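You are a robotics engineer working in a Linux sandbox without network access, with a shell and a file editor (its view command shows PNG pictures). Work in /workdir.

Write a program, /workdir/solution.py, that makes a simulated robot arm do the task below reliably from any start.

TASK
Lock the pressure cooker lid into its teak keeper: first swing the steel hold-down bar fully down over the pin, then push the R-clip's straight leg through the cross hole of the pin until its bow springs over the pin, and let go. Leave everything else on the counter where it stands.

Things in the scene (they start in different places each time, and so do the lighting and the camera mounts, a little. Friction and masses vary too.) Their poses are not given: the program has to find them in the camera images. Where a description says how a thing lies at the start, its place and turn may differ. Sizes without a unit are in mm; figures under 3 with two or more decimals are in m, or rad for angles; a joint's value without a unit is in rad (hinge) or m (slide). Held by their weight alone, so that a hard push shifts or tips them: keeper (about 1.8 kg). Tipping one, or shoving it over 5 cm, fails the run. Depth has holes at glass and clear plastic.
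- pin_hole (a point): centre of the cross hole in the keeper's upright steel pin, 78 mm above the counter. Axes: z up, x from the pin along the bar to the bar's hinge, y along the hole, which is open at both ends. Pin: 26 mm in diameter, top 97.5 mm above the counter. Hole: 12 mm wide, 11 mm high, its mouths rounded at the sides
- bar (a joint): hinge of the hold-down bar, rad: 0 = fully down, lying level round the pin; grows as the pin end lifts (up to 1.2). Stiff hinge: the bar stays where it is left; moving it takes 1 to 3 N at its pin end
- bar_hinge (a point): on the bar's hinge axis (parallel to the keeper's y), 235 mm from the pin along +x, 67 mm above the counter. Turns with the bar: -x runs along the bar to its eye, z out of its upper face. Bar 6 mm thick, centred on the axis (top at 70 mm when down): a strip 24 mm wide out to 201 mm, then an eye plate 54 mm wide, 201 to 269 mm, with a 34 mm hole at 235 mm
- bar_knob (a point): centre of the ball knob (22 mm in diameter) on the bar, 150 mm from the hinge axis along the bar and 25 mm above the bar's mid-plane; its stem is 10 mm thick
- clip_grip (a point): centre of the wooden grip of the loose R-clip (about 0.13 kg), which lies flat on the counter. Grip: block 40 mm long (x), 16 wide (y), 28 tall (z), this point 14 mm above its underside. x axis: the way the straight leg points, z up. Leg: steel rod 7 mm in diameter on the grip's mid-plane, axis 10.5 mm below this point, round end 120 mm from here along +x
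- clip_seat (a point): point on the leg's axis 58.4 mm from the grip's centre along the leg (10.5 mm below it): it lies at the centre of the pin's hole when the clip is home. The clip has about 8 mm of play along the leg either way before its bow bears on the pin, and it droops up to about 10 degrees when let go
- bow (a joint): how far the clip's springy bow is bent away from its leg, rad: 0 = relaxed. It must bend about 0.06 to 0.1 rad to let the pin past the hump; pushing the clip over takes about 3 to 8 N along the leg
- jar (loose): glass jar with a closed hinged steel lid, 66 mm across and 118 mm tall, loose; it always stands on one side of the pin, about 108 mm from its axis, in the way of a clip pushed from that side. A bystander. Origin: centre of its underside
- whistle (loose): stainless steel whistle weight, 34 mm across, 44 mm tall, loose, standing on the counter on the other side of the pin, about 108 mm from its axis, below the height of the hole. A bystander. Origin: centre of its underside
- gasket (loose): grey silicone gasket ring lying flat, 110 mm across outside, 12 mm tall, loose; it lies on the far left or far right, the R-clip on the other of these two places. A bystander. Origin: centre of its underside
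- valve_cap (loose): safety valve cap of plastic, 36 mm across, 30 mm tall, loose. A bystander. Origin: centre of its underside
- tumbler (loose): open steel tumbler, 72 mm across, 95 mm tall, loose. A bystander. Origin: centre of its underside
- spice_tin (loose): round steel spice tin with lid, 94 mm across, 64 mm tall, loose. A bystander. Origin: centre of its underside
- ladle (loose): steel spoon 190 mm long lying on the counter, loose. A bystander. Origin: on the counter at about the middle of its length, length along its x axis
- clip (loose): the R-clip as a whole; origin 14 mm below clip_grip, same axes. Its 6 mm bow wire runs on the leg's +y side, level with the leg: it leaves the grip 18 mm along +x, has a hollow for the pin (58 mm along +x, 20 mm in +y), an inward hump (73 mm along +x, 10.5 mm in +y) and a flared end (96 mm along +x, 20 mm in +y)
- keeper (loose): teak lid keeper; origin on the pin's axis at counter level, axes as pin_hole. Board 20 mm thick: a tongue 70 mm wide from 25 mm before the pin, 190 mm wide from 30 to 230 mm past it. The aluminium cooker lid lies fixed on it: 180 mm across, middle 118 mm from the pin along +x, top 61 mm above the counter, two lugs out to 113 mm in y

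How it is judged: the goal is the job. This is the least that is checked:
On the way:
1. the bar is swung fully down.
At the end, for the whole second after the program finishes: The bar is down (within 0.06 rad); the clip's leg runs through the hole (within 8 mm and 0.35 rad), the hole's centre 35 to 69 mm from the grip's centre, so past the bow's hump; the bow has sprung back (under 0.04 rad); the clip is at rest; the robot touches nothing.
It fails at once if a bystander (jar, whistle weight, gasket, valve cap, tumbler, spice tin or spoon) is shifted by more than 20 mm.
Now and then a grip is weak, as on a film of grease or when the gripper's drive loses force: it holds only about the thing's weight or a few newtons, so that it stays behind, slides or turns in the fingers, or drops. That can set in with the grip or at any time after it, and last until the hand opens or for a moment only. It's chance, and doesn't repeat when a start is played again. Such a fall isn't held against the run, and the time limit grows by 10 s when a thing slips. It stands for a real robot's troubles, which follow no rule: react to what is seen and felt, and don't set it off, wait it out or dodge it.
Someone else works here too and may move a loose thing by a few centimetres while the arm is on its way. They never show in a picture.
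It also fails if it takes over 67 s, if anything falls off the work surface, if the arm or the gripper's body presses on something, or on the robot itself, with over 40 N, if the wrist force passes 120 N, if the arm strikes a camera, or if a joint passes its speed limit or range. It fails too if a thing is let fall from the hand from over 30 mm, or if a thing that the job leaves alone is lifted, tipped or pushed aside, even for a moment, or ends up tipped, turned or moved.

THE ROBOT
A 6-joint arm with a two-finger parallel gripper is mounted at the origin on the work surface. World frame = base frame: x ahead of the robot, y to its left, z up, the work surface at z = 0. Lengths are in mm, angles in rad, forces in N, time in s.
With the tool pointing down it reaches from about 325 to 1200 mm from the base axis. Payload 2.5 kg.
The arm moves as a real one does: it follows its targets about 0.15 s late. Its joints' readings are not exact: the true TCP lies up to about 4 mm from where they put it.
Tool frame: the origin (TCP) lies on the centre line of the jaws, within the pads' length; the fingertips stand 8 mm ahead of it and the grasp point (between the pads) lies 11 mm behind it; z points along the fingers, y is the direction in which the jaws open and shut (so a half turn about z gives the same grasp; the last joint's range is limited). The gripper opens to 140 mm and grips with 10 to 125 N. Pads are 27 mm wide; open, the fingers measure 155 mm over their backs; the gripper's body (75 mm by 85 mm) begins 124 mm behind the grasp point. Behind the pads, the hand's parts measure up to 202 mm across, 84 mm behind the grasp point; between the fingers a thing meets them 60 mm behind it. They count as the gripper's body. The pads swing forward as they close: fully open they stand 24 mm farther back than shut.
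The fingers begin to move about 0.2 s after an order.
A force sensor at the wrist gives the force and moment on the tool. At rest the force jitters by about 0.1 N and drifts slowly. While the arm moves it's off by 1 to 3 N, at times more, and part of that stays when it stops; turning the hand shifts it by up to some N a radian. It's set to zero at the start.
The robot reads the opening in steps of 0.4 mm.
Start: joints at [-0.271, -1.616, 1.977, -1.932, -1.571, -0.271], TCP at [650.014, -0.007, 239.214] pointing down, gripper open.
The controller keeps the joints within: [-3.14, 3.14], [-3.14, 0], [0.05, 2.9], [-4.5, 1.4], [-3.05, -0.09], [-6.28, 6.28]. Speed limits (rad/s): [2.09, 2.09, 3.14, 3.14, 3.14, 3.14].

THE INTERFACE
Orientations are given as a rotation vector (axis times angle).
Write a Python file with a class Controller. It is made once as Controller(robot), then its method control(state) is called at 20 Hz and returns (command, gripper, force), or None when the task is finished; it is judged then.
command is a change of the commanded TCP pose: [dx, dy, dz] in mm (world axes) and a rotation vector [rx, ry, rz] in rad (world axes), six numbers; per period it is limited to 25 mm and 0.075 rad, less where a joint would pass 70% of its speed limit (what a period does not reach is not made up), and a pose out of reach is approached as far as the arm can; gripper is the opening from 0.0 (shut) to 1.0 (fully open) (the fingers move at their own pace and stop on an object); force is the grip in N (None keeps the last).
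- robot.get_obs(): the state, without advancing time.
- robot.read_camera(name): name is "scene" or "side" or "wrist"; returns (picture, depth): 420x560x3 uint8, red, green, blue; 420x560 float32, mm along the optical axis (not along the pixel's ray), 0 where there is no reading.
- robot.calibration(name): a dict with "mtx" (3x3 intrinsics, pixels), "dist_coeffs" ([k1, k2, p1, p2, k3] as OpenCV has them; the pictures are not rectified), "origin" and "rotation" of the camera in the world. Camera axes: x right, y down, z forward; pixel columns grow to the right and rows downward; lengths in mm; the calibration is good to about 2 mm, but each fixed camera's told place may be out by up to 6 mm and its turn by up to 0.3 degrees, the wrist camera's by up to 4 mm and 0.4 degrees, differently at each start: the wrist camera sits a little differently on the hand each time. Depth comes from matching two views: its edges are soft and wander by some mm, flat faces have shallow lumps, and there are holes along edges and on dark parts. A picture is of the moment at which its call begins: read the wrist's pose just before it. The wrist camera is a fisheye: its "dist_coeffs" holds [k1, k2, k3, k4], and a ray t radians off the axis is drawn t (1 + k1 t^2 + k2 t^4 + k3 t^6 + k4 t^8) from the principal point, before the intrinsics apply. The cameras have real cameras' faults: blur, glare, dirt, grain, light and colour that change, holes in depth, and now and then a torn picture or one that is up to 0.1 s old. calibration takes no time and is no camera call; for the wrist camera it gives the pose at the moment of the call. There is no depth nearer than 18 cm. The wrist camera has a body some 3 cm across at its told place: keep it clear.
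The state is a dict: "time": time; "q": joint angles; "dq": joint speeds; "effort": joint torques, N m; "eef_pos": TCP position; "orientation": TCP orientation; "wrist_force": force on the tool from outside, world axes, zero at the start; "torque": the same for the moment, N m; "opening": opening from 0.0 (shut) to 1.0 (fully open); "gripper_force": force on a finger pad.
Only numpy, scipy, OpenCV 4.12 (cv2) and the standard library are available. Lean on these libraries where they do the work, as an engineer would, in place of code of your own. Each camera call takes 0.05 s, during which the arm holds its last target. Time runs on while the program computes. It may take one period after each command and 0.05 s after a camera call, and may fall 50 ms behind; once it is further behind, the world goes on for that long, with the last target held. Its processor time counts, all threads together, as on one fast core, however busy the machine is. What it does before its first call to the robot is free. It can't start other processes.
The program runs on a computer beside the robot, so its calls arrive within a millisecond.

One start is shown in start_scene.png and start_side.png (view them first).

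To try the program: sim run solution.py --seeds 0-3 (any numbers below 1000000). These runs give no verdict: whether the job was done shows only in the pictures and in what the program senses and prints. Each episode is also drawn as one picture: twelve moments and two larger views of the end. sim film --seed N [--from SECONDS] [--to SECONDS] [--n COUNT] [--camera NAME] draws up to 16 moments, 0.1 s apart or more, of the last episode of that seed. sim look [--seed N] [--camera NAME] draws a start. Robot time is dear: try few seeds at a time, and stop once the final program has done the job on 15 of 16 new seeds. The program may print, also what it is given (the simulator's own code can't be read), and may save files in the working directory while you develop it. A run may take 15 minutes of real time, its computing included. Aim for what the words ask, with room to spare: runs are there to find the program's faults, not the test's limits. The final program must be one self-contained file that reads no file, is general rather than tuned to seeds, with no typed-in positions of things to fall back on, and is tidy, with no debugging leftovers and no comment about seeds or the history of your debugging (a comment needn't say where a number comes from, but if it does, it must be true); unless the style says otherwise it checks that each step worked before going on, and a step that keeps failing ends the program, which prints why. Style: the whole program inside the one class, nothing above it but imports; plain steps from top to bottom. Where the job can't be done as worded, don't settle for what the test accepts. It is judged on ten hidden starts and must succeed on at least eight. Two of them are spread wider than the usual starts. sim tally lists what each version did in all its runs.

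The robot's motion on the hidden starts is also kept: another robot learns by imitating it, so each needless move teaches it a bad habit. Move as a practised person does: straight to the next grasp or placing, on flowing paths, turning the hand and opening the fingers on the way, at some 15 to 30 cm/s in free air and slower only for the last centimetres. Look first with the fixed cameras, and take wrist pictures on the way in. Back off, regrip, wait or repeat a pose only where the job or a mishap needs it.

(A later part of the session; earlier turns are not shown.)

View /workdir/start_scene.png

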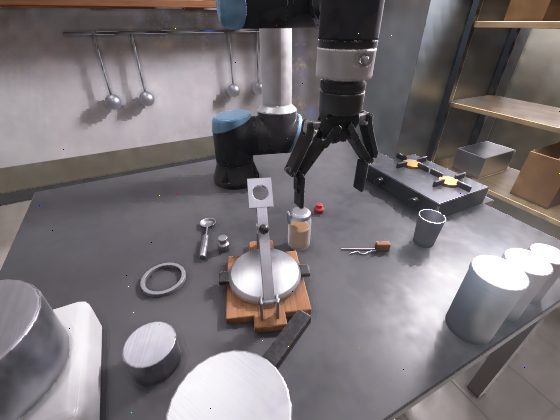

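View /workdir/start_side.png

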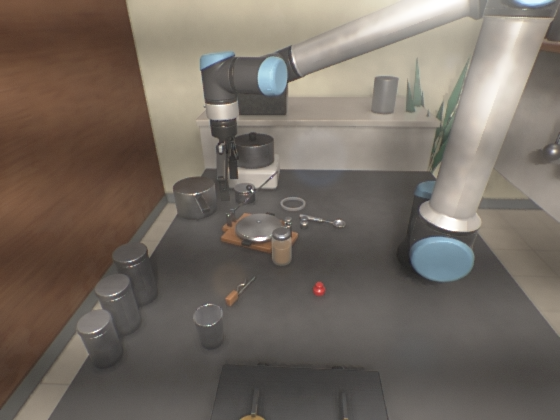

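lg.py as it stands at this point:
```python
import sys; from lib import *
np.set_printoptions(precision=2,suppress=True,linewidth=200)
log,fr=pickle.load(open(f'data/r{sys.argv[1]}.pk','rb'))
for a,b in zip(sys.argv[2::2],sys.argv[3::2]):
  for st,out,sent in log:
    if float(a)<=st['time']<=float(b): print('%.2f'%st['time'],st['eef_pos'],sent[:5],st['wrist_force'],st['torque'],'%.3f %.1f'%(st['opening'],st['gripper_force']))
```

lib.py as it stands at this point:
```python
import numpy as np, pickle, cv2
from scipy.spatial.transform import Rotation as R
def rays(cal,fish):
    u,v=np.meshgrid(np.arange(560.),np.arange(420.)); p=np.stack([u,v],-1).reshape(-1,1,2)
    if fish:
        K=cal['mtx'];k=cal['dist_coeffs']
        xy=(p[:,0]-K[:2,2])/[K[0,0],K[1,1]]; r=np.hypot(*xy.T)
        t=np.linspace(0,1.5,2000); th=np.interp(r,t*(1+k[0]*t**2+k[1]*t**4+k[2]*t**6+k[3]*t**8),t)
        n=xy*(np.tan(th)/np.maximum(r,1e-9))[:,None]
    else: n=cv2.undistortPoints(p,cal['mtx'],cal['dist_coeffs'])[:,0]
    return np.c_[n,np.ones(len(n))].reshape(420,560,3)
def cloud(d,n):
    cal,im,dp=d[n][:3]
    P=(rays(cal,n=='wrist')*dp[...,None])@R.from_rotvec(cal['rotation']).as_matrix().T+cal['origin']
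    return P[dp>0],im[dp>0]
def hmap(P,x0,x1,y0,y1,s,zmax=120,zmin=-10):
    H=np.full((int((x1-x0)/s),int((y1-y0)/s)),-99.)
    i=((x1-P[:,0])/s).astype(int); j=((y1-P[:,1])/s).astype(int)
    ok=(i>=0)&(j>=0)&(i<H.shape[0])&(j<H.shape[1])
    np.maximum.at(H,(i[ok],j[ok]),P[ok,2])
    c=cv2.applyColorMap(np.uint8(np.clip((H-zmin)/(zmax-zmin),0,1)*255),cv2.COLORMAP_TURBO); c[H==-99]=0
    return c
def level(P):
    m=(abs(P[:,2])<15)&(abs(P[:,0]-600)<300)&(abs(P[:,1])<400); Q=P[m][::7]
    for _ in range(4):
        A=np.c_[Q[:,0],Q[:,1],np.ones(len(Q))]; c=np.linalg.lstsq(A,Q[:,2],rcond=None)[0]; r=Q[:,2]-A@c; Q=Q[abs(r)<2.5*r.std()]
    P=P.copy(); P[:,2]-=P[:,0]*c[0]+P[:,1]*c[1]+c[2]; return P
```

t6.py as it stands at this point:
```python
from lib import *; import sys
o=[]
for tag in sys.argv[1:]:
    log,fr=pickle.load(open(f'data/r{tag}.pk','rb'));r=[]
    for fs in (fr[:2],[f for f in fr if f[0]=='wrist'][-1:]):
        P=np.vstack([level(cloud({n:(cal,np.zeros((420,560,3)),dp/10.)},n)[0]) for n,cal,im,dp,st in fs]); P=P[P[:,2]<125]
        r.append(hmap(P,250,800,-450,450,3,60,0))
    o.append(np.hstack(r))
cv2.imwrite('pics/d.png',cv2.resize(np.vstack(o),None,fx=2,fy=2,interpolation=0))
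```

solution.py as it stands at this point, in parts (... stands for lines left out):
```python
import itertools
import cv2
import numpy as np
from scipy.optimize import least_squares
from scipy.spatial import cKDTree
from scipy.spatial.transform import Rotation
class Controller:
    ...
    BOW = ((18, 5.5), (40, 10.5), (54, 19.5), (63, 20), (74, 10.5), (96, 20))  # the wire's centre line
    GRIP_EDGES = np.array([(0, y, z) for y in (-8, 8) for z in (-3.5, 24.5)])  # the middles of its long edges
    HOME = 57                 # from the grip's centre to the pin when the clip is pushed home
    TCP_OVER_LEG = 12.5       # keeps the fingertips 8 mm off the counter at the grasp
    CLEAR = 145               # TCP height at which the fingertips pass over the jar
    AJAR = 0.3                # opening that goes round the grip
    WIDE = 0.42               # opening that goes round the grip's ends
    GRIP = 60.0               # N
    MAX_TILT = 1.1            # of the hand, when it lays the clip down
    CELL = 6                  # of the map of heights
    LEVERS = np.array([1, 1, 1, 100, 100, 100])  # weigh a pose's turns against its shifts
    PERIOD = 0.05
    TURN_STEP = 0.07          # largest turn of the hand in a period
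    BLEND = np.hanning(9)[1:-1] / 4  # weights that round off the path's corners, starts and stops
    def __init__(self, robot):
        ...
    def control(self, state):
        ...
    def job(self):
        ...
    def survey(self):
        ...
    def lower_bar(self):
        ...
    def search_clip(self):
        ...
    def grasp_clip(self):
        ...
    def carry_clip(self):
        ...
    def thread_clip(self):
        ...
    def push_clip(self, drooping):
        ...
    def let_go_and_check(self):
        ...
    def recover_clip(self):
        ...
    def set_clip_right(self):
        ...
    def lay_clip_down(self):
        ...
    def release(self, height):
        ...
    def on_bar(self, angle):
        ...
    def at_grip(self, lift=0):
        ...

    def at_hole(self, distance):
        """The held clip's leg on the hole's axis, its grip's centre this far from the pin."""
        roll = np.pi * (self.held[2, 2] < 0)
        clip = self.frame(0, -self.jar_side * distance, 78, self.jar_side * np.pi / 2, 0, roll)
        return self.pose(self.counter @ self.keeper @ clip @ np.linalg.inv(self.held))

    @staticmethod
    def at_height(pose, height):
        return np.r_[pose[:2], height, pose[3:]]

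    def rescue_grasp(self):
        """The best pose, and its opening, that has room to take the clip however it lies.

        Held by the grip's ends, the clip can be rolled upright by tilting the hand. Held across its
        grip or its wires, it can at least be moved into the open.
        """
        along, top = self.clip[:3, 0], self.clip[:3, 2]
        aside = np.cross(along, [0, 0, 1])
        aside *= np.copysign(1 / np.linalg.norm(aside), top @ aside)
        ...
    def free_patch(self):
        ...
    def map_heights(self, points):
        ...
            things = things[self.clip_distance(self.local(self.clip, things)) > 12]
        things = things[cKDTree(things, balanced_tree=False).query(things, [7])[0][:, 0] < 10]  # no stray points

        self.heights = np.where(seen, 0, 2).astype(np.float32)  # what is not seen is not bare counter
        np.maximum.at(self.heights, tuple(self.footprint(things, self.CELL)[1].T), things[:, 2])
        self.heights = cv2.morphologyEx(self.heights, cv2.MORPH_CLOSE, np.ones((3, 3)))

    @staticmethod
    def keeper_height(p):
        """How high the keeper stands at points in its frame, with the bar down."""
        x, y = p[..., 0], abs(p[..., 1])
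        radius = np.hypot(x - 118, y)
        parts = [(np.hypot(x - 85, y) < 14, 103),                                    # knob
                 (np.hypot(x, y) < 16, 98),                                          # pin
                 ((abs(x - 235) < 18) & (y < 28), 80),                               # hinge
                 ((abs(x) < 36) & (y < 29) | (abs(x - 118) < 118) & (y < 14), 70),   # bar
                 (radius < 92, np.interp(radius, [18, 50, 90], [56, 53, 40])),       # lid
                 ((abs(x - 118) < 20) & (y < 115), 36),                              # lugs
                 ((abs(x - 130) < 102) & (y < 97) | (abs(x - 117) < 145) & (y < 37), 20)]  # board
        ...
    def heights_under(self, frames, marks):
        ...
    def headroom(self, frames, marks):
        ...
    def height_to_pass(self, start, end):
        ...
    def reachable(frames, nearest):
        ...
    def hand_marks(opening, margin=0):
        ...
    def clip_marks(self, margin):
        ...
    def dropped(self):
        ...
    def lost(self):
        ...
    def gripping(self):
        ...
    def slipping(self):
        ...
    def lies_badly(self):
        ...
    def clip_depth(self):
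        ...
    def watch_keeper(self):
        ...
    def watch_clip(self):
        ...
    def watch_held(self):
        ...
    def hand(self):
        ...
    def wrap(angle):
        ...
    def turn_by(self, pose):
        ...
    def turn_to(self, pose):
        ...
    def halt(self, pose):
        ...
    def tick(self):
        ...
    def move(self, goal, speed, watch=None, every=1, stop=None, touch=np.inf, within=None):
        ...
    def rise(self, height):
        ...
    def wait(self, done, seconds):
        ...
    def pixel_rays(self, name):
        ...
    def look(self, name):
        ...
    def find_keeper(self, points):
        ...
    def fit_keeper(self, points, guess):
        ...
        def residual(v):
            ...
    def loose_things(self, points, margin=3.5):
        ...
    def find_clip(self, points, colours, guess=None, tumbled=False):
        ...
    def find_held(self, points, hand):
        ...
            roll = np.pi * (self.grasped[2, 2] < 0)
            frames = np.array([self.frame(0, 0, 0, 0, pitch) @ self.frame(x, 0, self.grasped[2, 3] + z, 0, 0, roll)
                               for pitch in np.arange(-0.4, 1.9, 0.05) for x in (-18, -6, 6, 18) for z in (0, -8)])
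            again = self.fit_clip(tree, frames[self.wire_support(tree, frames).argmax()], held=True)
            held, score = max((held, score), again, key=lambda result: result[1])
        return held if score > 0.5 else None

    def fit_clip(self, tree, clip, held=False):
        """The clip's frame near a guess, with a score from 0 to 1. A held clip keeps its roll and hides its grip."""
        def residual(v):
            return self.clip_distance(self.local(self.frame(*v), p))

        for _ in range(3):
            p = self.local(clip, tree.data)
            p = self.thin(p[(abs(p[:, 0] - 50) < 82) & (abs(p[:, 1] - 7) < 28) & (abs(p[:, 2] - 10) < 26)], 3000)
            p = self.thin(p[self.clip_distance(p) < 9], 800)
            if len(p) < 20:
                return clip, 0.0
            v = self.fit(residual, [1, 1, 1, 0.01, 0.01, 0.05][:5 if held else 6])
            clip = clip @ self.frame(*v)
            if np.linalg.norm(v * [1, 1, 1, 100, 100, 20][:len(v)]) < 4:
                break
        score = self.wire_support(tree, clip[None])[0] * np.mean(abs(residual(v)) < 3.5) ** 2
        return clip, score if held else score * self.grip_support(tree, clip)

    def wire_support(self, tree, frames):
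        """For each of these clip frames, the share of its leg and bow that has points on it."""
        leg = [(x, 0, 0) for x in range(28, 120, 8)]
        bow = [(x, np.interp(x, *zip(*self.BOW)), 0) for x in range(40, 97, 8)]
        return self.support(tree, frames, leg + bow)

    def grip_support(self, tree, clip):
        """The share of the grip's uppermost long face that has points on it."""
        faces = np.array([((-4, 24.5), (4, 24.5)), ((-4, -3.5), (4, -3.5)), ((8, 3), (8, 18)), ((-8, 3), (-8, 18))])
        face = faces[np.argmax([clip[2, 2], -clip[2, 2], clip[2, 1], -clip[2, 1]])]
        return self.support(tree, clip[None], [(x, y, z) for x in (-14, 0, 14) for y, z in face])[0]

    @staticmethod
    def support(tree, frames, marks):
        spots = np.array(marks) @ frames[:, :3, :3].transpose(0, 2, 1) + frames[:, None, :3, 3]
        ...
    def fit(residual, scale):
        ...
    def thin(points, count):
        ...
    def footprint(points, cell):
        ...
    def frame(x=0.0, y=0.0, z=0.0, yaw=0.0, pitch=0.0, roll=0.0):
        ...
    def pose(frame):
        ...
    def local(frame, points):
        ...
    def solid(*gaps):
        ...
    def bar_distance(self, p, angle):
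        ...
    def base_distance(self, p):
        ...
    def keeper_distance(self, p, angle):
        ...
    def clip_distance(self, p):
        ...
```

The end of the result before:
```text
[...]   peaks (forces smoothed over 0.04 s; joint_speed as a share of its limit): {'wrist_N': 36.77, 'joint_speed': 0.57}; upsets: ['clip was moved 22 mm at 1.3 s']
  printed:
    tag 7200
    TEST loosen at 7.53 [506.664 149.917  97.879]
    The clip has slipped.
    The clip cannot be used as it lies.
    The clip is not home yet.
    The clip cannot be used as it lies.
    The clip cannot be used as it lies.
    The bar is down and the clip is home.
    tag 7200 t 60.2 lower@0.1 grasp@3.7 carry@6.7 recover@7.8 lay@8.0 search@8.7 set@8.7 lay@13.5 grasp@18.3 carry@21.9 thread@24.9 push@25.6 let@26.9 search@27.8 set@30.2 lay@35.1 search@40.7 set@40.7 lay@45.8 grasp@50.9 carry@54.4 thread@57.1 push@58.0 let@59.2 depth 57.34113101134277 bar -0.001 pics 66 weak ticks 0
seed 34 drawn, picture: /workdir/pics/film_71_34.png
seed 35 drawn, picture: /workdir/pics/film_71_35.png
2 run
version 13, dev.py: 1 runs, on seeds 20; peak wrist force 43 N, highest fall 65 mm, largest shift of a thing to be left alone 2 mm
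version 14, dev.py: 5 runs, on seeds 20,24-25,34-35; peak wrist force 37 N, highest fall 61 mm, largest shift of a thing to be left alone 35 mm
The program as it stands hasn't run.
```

```bash
cd /workdir; awk '$1>24 && $1<28.5' data/r7200.txt | head -50; python3 lg.py 7200 24.8 27.2 | awk 'NR%2==0'; sed -i 's/\[-1:\]):/[-1:]):/' t6.py; python3 t6.py 7200 5115 6838 6673
```

View /workdir/pics/d.png

```text
24.24   K [471.524 -85.05    0.315] -0.001 0.97
24.24      fit True [ -0.297   4.064 -13.607  -0.031   0.04    0.001] 0.86
24.24      aim 14.89 [-0.5  0.5 -0.9] 65.1
24.49   K [471.746 -85.211   0.314] -0.001 0.97
24.49      fit True [ -0.597   4.932 -13.668  -0.041   0.04    0.001] 0.81
24.49      aim 1.96 [-0.3  0.4 -0.8] 65.1
24.74   K [471.83  -85.074   0.313] -0.001 0.98
24.74      fit True [ -0.662   4.17  -13.601  -0.03    0.04    0.001] 0.84
24.74      aim 0.53 [ 0.1  0.6 -1.1] 65.1
24.89 << carry_clip True
24.89 >> thread_clip
25.64 << thread_clip True
25.64 >> push_clip False
25.89   K [ 482.274 -110.804    0.463] -0.001 0.98
25.89      fit True [ -0.466   4.25  -13.497  -0.027   0.03    0.001] 0.81
25.89      aim inf [-1.6  3.2  3.9] 65.6
26.24   K [ 488.67  -124.526    0.542] -0.001 0.96
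26.24      fit True [ -0.348   4.75  -13.521  -0.041   0.027   0.001] 0.84
26.24      aim inf [-1.8  3.9  4.6] 65.6
26.59   K [ 492.803 -133.54     0.576] -0.002 0.93
26.59      fit True [ -0.425   4.422 -13.209  -0.036   0.03    0.001] 0.83
26.59      aim inf [-1.6  3.4  4.7] 65.7
26.89   K [ 500.38  -145.094    0.663] 9.000 0.96
26.89      fit True [ -0.47    4.543 -13.325  -0.038   0.029   0.001] 0.81
26.89      aim inf [-2.2  2.6  4.2] 65.7
26.89 << push_clip None
26.89 >> let_go_and_check
27.84   K [ 498.708 -143.019    0.644] 9.000 0.93
27.84      fit False [456.235 -28.751  76.751  -1.266  -0.008   0.009] 0.00
27.84      fit False [468.615 -17.571  -4.442  -1.634  -0.194   0.022] 0.21
27.84      fit False [432.205  10.087   4.079  -1.253  -0.06    0.629] 0.12
27.84   K [ 503.822 -149.433    0.706] -0.001 0.98
27.84      fit False [456.235 -28.751  76.751  -1.266  -0.008   0.009] 0.00
27.84      fit False [ 457.258 -100.05    27.553    1.354    0.11    -0.036] 0.00
27.84      fit False [460.314 -22.325   1.41    2.23   -0.027   0.638] 0.18
27.84      fit False [420.742  17.858   6.9    -1.14   -0.106   0.334] 0.13
27.84      fit False [452.042 -42.002  -0.847   1.976  -0.118   0.399] 0.11
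27.84 >> search_clip
27.84      fit False [ 774.797 -147.743  102.64    -1.073   -0.073   -1.64 ] 0.28
27.84      fit False [ 774.918 -147.599  102.795   -1.077   -0.068   -1.652] 0.27
27.84      fit False [ 774.945 -147.632  102.91    -1.076   -0.066   -1.662] 0.27
27.84      fit False [389.563 151.295  23.215  -1.541  -0.006  -1.709] 0.10
27.84      fit False [394.045 151.211  25.401  -2.381   0.1    -2.78 ] 0.12
27.84      fit False [394.545 150.951  25.194  -2.292   0.129  -2.769] 0.15
27.84      fit False [690.709  -2.959  54.652  -2.434  -0.073  -3.018] 0.05
27.84      fit False [696.777  -2.951  60.929   0.407   0.722   3.097] 0.09
27.84      fit False [664.476  -2.627  40.198   1.285  -0.915   1.2  ] 0.02
27.84      fit False [ 799.772 -183.722  106.59     2.167    0.014    3.032] 0.22
27.84      fit False [ 801.525 -186.748  106.902    2.167    0.024    3.037] 0.22
27.84      fit False [ 801.415 -186.408  106.758    2.169    0.018    3.033] 0.22
24.89 [421.8   57.91  89.47] [424.82  50.58  90.    -1.22  -0.04] [-0.28  0.48 -1.33] [0.18 0.09 0.  ] 0.091 65.1
24.99 [423.22  54.24  89.67] [426.48  47.07  90.14  -1.23  -0.04] [-0.36  0.18 -0.79] [ 0.15  0.08 -0.  ] 0.091 65.1
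25.09 [425.07  50.37  90.04] [427.95  43.13  90.16  -1.23  -0.04] [-0.08  0.37  2.25] [-0.14 -0.01 -0.01] 0.091 65.4
25.19 [426.82  46.59  90.32] [429.47  38.46  90.14  -1.23  -0.04] [0.02 0.24 2.78] [-0.13 -0.03 -0.01] 0.091 65.4
25.29 [428.35  42.44  90.38] [431.01  33.7   90.12  -1.23  -0.04] [-0.47  0.79  2.86] [-0.13 -0.03 -0.01] 0.091 65.5
25.39 [429.78  38.03  90.3 ] [432.55  28.94  90.1   -1.23  -0.04] [-1.47  3.53  4.34] [ 0.59  0.38 -0.05] 0.091 65.6
25.49 [431.31  33.33  90.28] [434.09  24.19  90.08  -1.23  -0.04] [-1.81  3.22  3.98] [ 0.58  0.36 -0.04] 0.091 65.6
25.59 [432.86  28.58  90.27] [435.62  19.45  90.06  -1.23  -0.04] [-1.55  2.71  3.43] [ 0.59  0.31 -0.04] 0.091 65.6
25.69 [434.42  23.83  90.26] [437.14  14.76  90.04  -1.23  -0.04] [-1.2   3.4   3.87] [0.59 0.26 0.01] 0.091 65.6
25.79 [435.96  19.11  90.26] [438.76   9.75  90.03  -1.23  -0.04] [-1.03  3.39  3.82] [0.6  0.21 0.01] 0.091 65.6
25.89 [437.52  14.31  90.24] [440.56   4.21  90.    -1.23  -0.04] [-1.55  3.21  3.89] [0.63 0.2  0.03] 0.091 65.6
26.04 [439.59   7.94  90.21] [442.41  -1.5   89.98  -1.23  -0.04] [-1.05  4.23  4.71] [0.9  0.22 0.05] 0.091 65.6
26.14 [441.07   3.37  90.19] [444.25  -7.21  89.96  -1.23  -0.04] [-0.8   3.93  4.19] [0.86 0.21 0.04] 0.091 65.6
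26.24 [442.83  -2.01  90.18] [446.1  -12.92  89.94  -1.23  -0.04] [-1.77  3.94  4.56] [0.82 0.17 0.05] 0.091 65.6
26.39 [445.11  -9.06  90.16] [447.95 -18.62  89.91  -1.23  -0.04] [-1.58  4.45  3.93] [0.86 0.2  0.04] 0.091 65.6
26.49 [446.6  -13.74  90.13] [449.78 -24.26  89.89  -1.23  -0.04] [-1.36  3.36  4.13] [0.76 0.24 0.02] 0.091 65.7
26.59 [448.33 -19.13  90.1 ] [451.23 -28.76  89.87  -1.23  -0.04] [-1.57  3.4   4.74] [ 0.7   0.34 -0.02] 0.091 65.7
26.74 [450.45 -25.73  90.13] [451.87 -30.73  89.87  -1.23  -0.04] [-2.88  3.28  4.67] [ 0.59  0.5  -0.1 ] 0.091 65.7
26.84 [451.36 -28.67  90.07] [451.95 -30.99  89.87  -1.23  -0.04] [-1.94  2.5   4.25] [ 0.44  0.53 -0.12] 0.091 65.7
26.99 [451.96 -30.65  90.04] [451.95 -30.99  89.87  -1.23  -0.04] [-2.62  2.77  4.77] [ 0.37  0.71 -0.19] 0.091 65.7
27.09 [452.02 -30.93  90.02] [451.95 -30.99  89.87  -1.23  -0.04] [-2.99  2.65  5.05] [ 0.3   0.81 -0.24] 0.091 65.7
27.19 [452.   -30.99  89.96] [451.95 -30.99  89.87  -1.23  -0.04] [-0.44  0.29 -0.01] [0.08 0.06 0.01] 0.162 0.0
```

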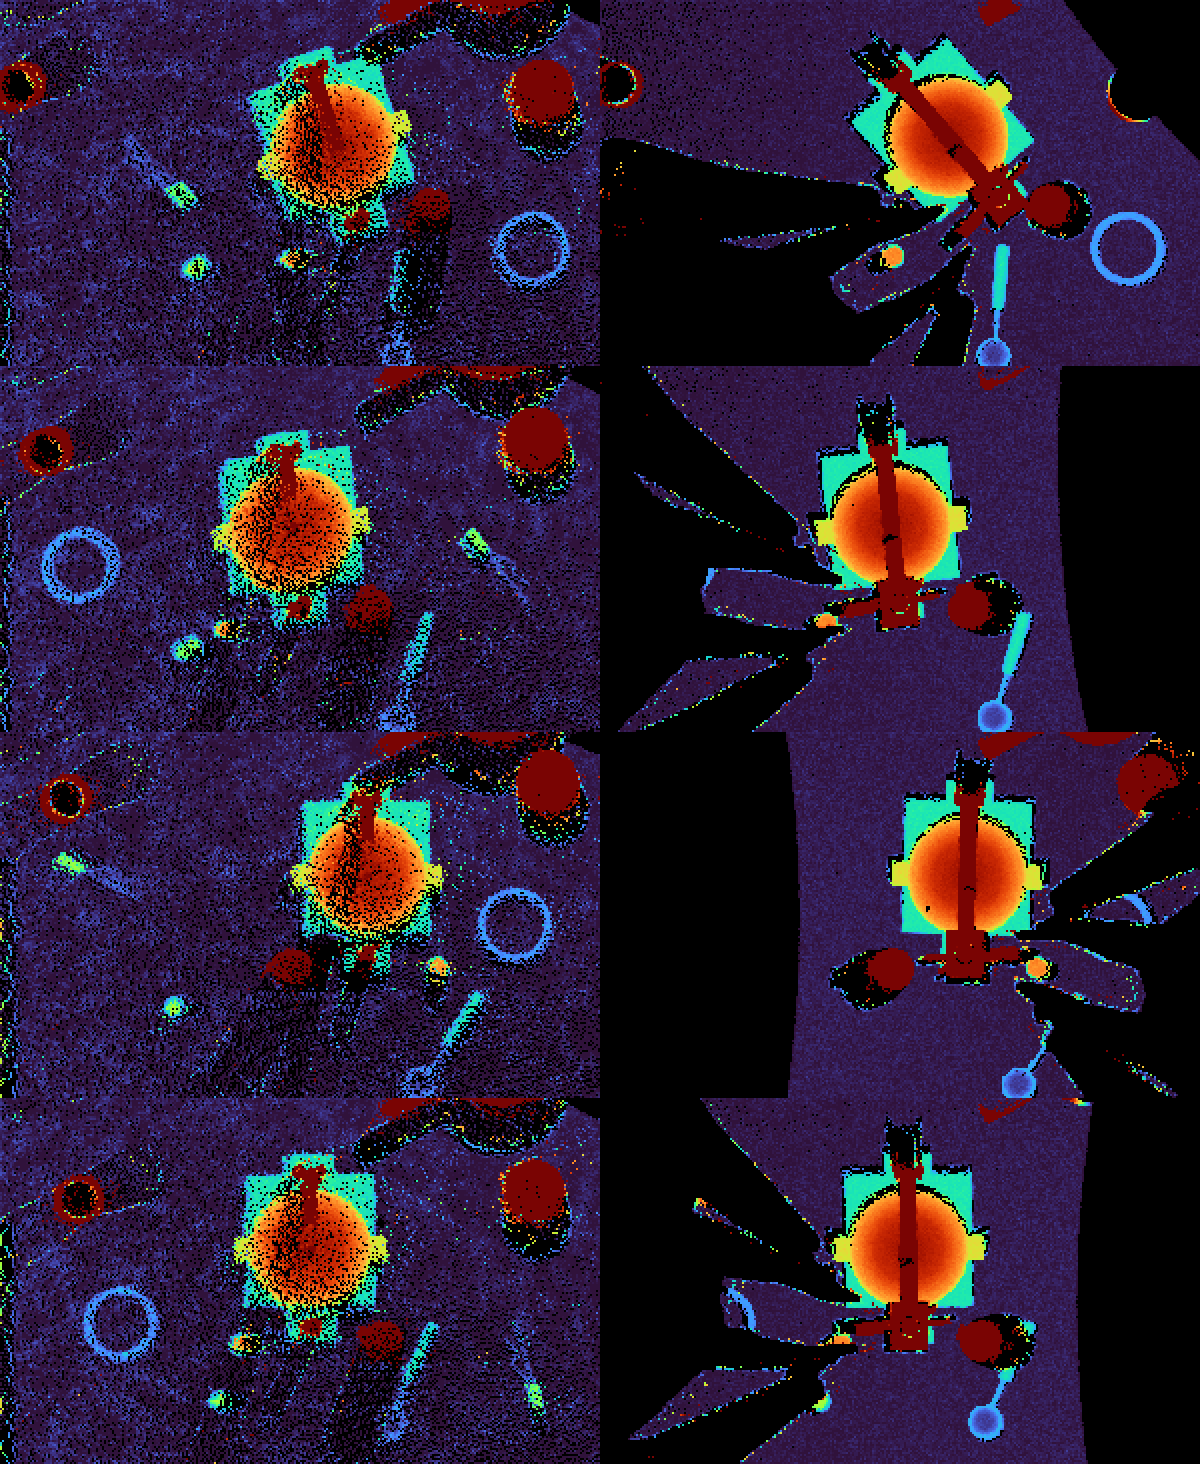

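```bash
cd /workdir; awk '$1>18 && $1<23' data/r7200.txt | grep -v ' K '; cat > t8.py <<'E'
from lib import *
import solution
log,fr=pickle.load(open('data/r7200.pk','rb'));o=[]
c=solution.Controller.__new__(solution.Controller)
for t in (21.6,24.74,25.9):
    n,cal,im,dp,st=min([f for f in fr if f[0]=='wrist'],key=lambda f:abs(f[4]['time']-t))
    P,_=cloud({n:(cal,np.zeros((420,560,3)),dp/10.)},n)
    H=np.eye(4);H[:3,:3]=R.from_rotvec(st['orientation']).as_matrix()*[1,-1,-1];H[:3,3]=st['eef_pos']
    p=c.local(H,P)
    o.append(np.vstack([cv2.resize(hmap(p,-30,170,-60,60,1.2,5,-30),(360,600),interpolation=0),cv2.resize(cv2.imdecode(im,1)[60:260,220:340,::-1],(360,600))]))
cv2.imwrite('pics/d.png',np.hstack(o))
E
python3 t8.py
```

View /workdir/pics/d.png

```text
18.29      fit False [492.355  91.075   3.459   0.632  -0.057   0.009] 0.84
18.29 << lay_clip_down None
18.29 << set_clip_right None
18.29 room [8.] [492.355  91.075   3.459   0.632  -0.057   0.009] False
18.29 >> grasp_clip
19.24      fit False [491.529  90.434   3.381   0.637  -0.054   0.025] 1.00
20.04      fit False [491.707  87.546   3.161   0.642  -0.058   0.015] 0.99
20.29      fit False [492.03   87.085   3.068   0.648  -0.056   0.001] 0.99
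20.74      fit False [492.3    86.692   3.276   0.652  -0.057  -0.01 ] 0.99
21.09      fit False [492.338  86.664   3.297   0.651  -0.054  -0.009] 1.00
21.44      fit False [491.969  86.473   3.367   0.633   0.      0.015] 1.00
21.89 << grasp_clip True
21.89 >> carry_clip
21.89 pass [492.062  86.349  16.      0.633   0.      0.   ] [415.959  76.784  89.174  -1.256   0.006   0.002] 109.42496668535819
22.14      fit True [  0.958   0.654 -14.771   0.002  -0.005   0.   ] 1.00
22.14      aim 203.14 [ 0.1 -0.6 -2.5] 59.4
22.79      fit True [  0.926   0.913 -14.732   0.     -0.002   0.   ] 0.88
22.79      aim 189.05 [0.6 0.2 0. ] 59.4
```

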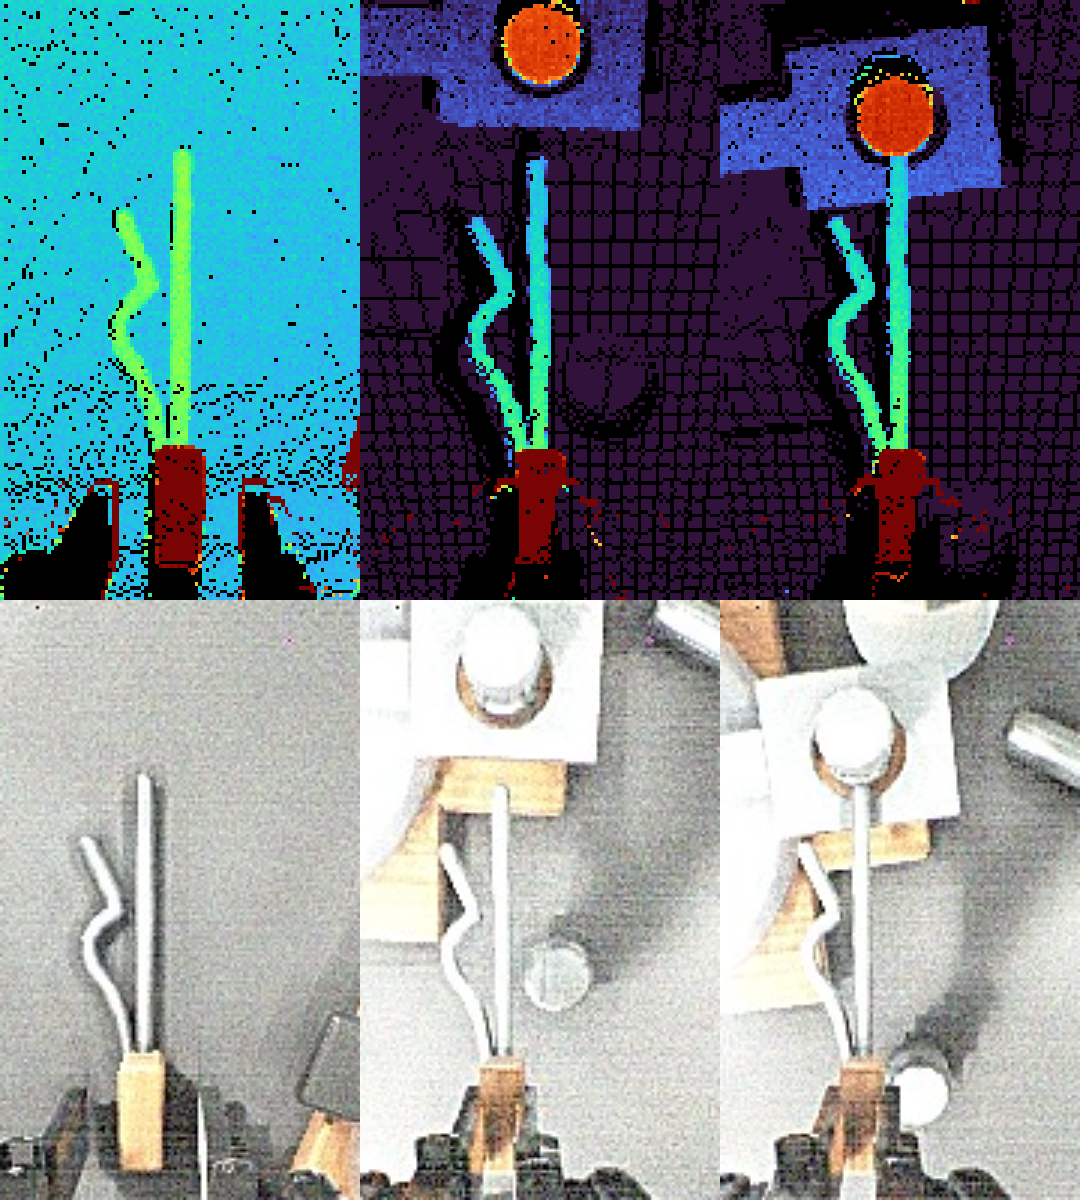

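```bash
cd /workdir; python3 - <<'E'
s=open('solution.py').read()
def rep(a,b,n=1):
    global s
    assert s.count(a)>=1,a
    s=s.replace(a,b)
def section(start,end,new):
    global s
    i=s.index(start); j=s.index(end,i); s=s[:i]+new+s[j:]
section("    def fit_clip","    def wire_support",'''    def fit_clip(self, tree, clip, held=False):
        """The clip's frame near a guess, with a score from 0 to 1. A held clip keeps its roll and hides its grip.

        A thin wire's hidden underside fits the points almost as well as its top. So the points are first
        sunk by a wire's radius and fitted to the centre lines, and only then to the surface.
        """
        def to_surface(v):
            return self.clip_distance(self.local(self.frame(*v), p))

        def to_core(v):
            return self.clip_distance(self.local(self.frame(*v), p - 3 * clip[2, :3])) + 3.5

        scale = [1, 1, 1, 0.01, 0.01, 0.05][:5 if held else 6]
        for _ in range(3):
            p = self.local(clip, tree.data)
            p = self.thin(p[(abs(p[:, 0] - 50) < 82) & (abs(p[:, 1] - 7) < 28) & (abs(p[:, 2] - 10) < 26)], 3000)
            p = self.thin(p[self.clip_distance(p) < 9], 700)
            if len(p) < 20:
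                return clip, 0.0
            v = self.fit(to_surface, scale, self.fit(to_core, scale, spread=4))
            agreement = np.mean((abs(to_surface(v)) < 3.5) & (to_core(v) < 6.5))
            clip = clip @ self.frame(*v)
            if np.linalg.norm(v / scale) < 4:
                break
        score = self.wire_support(tree, clip[None])[0] * agreement ** 2
        return clip, score if held else score * self.grip_support(tree, clip)

''')
section("    @staticmethod\n    def fit(","    @staticmethod\n    def thin",'''    @staticmethod
    def fit(residual, scale, start=0, spread=1.5):
        """The small correction, of about this scale, that fits best; points beyond the spread count for little."""
        return least_squares(residual, np.zeros(len(scale)) + start, loss="cauchy", f_scale=spread,
                             x_scale=np.multiply(scale, 3), ftol=1e-3, max_nfev=12).x

''')
open('solution.py','w').write(s)
E
cat > t9.py <<'E'
from lib import *; import solution,glob,time
np.set_printoptions(precision=3,suppress=True,linewidth=200)
class Rb:
    def get_obs(s): return s.f[4]
    def calibration(s,n): return s.c.get(n,s.f[1]) if n!='wrist' else s.f[1]
    def read_camera(s,n): f=s.s.get(n,s.f); return cv2.imdecode(f[2],1),np.float32(f[3]/10)
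def load(tag):
    log,fr=pickle.load(open(f'data/r{tag}.pk','rb')); r=Rb(); r.s={f[0]:f for f in fr[:2]}; r.c={f[0]:f[1] for f in fr[:2]}; r.f=fr[2]
    c=solution.Controller(r); c.survey(); return c,r,log,fr
c,r,log,fr=load(7200); rng=np.random.default_rng(0)
for f in fr:
    if f[0]=='wrist' and (22<f[4]['time']<25 or 55<f[4]['time']<58):
        r.f=f; c.state=f[4]; o=[]
        for k in range(6):
            c.held=c.grasped=c.frame(0,0,-13) if k==0 else c.frame(*(rng.uniform(-1,1,5)*[5,2,5,.01,.2]+[0,0,-13,0,0])); c.misses=0; t=time.time(); c.watch_held(); t=time.time()-t
            o.append((c.held@[120,0,0,1])[:3])
            if k==0: t0=t;h=c.pose(c.held)
        print(round(f[4]['time'],2),h[:5],o[0],'spread',np.ptp(o,axis=0),round(t0,3))
for f in sorted(glob.glob('data/r*.txt')):
    try: log,fr=pickle.load(open(f[:-3]+'pk','rb'))
    except Exception: continue
    L=open(f).read().split('\n'); a=[float(l.split()[0]) for l in L if '>> thread' in l]; b=[float(l.split()[0]) for l in L if '<< thread' in l]; e=[float(l.split()[0]) for l in L if '<< push' in l]
    for t0,t1,t2 in zip(a,b,e):
        S=[l for l in log if t0-.01<=l[0]['time']<=t2]
        if not S: continue
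        F=np.array([l[0]['wrist_force'] for l in S]); F=(F-F[0])@R.from_euler('z',S[0][2][3]).as_matrix(); T=np.array([l[0]['time'] for l in S])
        print(f,'thread',F[T<=t1+.2].min(0).round(1),F[T<=t1+.2].max(0).round(1),'push',F.min(0).round(1),F.max(0).round(1))
E
OMP_NUM_THREADS=1 python3 t9.py
```

```text
22.14 [  1.008   0.766 -14.708   0.001  -0.005] [121.006   0.892 -14.126] spread [0.088 0.011 0.036] 0.06
22.79 [  0.868   0.873 -14.675  -0.     -0.002] [120.868   0.867 -14.379] spread [0.055 0.049 0.011] 0.057
23.24 [  1.095   0.846 -15.057   0.001  -0.008] [121.091   0.912 -14.091] spread [0.146 0.137 0.043] 0.062
23.69 [ -0.675   0.608 -17.096   0.005   0.064] [119.075   1.158 -24.811] spread [0.117 0.251 0.052] 0.077
24.24 [ -0.705   0.777 -17.164  -0.001   0.064] [119.049   0.704 -24.833] spread [0.05  0.102 0.016] 0.076
24.49 [ -0.79    1.035 -16.962  -0.003   0.066] [118.946   0.663 -24.908] spread [0.079 0.361 0.115] 0.08
24.74 [ -0.753   0.966 -17.218  -0.003   0.063] [119.01    0.664 -24.751] spread [0.026 0.164 0.13 ] 0.083
55.28 [ -1.35    0.781 -15.131   0.002   0.003] [118.649   0.991 -15.534] spread [0.053 0.151 0.168] 0.083
55.73 [ -1.383   0.963 -14.91   -0.      0.007] [118.614   0.914 -15.729] spread [0.018 0.039 0.095] 0.049
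56.33 [ -1.401   0.64  -15.05    0.005   0.005] [118.596   1.194 -15.663] spread [0.117 0.361 0.076] 0.053
56.58 [ -1.478   0.776 -15.108   0.001   0.004] [118.521   0.915 -15.629] spread [0.066 0.114 0.025] 0.048
56.83 [ -1.357   1.068 -15.019  -0.001   0.005] [118.641   0.896 -15.6  ] spread [0.045 0.166 0.104] 0.057
57.13 [ -1.312   0.855 -14.95    0.002   0.006] [118.686   1.087 -15.661] spread [0.107 0.059 0.017] 0.05
data/r5115.txt thread [-0.  -0.7 -0.5] [1.1 0.6 0.6] push [-1.6 -0.7 -0.7] [1.1 3.1 0.6]
data/r5158.txt thread [-0.2 -0.6 -0. ] [0.9 0.6 1.1] push [-2.  -0.7 -0.1] [1.4 3.7 1.5]
data/r5354.txt thread [-0.4 -0.2 -1.1] [0.5 1.  1. ] push [-2.5 -0.2 -1.1] [0.6 3.7 1. ]
data/r5457.txt thread [-0.6 -0.6 -0.6] [0.4 0.7 1.4] push [-0.6 -0.6 -0.6] [0.7 0.7 2.1]
data/r5568.txt thread [-0.8 -0.4 -0.7] [0.5 0.8 0.6] push [-2.9 -0.4 -0.7] [0.5 3.7 0.6]
data/r5653.txt thread [-0.4  0.  -0.5] [0.8 1.  0.5] push [-2.  -0.1 -0.9] [1.  4.4 0.7]
data/r5736.txt thread [-0.4 -0.1  0. ] [0.9 0.8 2.6] push [-0.6 -0.6  0. ] [0.9 0.8 2.6]
data/r5736.txt thread [-0.5 -0.7 -0.9] [0.3 0.7 0. ] push [-1.5 -0.9 -0.9] [1.8 3.5 0.5]
data/r6090.txt thread [-0.6 -0.9  0. ] [0.5 0.5 2.3] push [-0.8 -0.9  0. ] [0.5 0.5 2.3]
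data/r6090.txt thread [-1.5 -0.8 -1. ] [0.5 0.4 0.1] push [-2.4 -0.8 -1.7] [1.5 3.5 0.1]
data/r6094.txt thread [-0.1 -0.3 -0.4] [0.8 1.  0.7] push [-2.1 -0.3 -0.4] [1.6 4.1 1.4]
data/r6099.txt thread [-0.5  0.  -0.9] [0.5 1.3 0.4] push [-2.3  0.  -0.9] [1.7 4.5 0.4]
data/r6211.txt thread [-0.2 -1.  -0.6] [1.1 0.3 1.1] push [-1.4 -1.  -0.7] [1.8 3.7 1.1]
data/r6511.txt thread [-1.5 -0.  -0.4] [0.2 1.1 0.5] push [-2.6 -0.3 -0.9] [1.  4.4 0.7]
data/r6673.txt thread [-0.7 -0.8 -0.8] [0.4 0.5 0.2] push [-2.  -0.8 -0.8] [0.5 3.2 0.4]
data/r6688.txt thread [-0.3 -1.1 -0.4] [0.8 0.  0.5] push [-2.1 -1.5 -0.7] [1.2 2.7 0.6]
data/r6697.txt thread [ 0.  -0.5 -0.6] [1.1 0.5 0.6] push [-1.2 -0.5 -0.6] [1.4 3.6 0.7]
data/r6750.txt thread [-0.7 -0.8 -0.4] [0.1 0.2 0.6] push [-2.2 -0.8 -0.4] [1.2 3.5 0.6]
data/r6838.txt thread [-0.9 -0.9 -0.5] [0.1 0.4 0.5] push [-2.4 -1.  -0.5] [0.2 3.3 0.7]
data/r7067.txt thread [-0.7 -0.1 -0.4] [0.7 1.6 0.6] push [-0.8 -0.2 -0.4] [0.9 1.6 1.5]
data/r7071.txt thread [-0.7 -1.2 -0.4] [0.6 0.  0.5] push [-2.2 -1.2 -0.8] [1.1 2.5 0.5]
data/r7200.txt thread [-3.3 -0.6  0. ] [0.4 0.5 5.7] push [-4.2 -1.5  0. ] [0.4 1.  6.5]
data/r7200.txt thread [-0.9 -0.9 -0.7] [0.4 0.  0.4] push [-2.6 -0.9 -0.8] [0.5 3.  0.5]
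data/r7310.txt thread [-0.7 -0.6 -1.2] [0.7 0.9 0.4] push [-1.9 -0.6 -1.2] [0.7 3.4 0.4]
data/r7327.txt thread [-0.4 -0.5 -0.3] [0.7 0.5 0.7] push [-1.7 -0.5 -0.5] [0.9 3.8 0.7]
data/r7334.txt thread [-0.  -0.6 -0.9] [0.9 0.3 0.1] push [-1.8 -0.6 -1.2] [1.2 3.4 0.1]
data/r7387.txt thread [-1.1 -0.6 -0.1] [0.3 0.4 0.8] push [-2.5 -0.6 -0.3] [0.7 3.1 0.8]
data/r7873.txt thread [-0.5 -0.6 -1. ] [0.4 0.4 0.4] push [-2.2 -0.6 -1. ] [0.7 3.5 0.4]
data/r7887.txt thread [-0.3 -0.6 -0.5] [0.7 0.4 0.4] push [-1.5 -0.6 -0.8] [1.5 3.6 0.4]
data/r8324.txt thread [-1.  -1.  -0.5] [0.1 0.4 0.5] push [-2.5 -1.  -0.5] [0.6 3.9 0.9]
```

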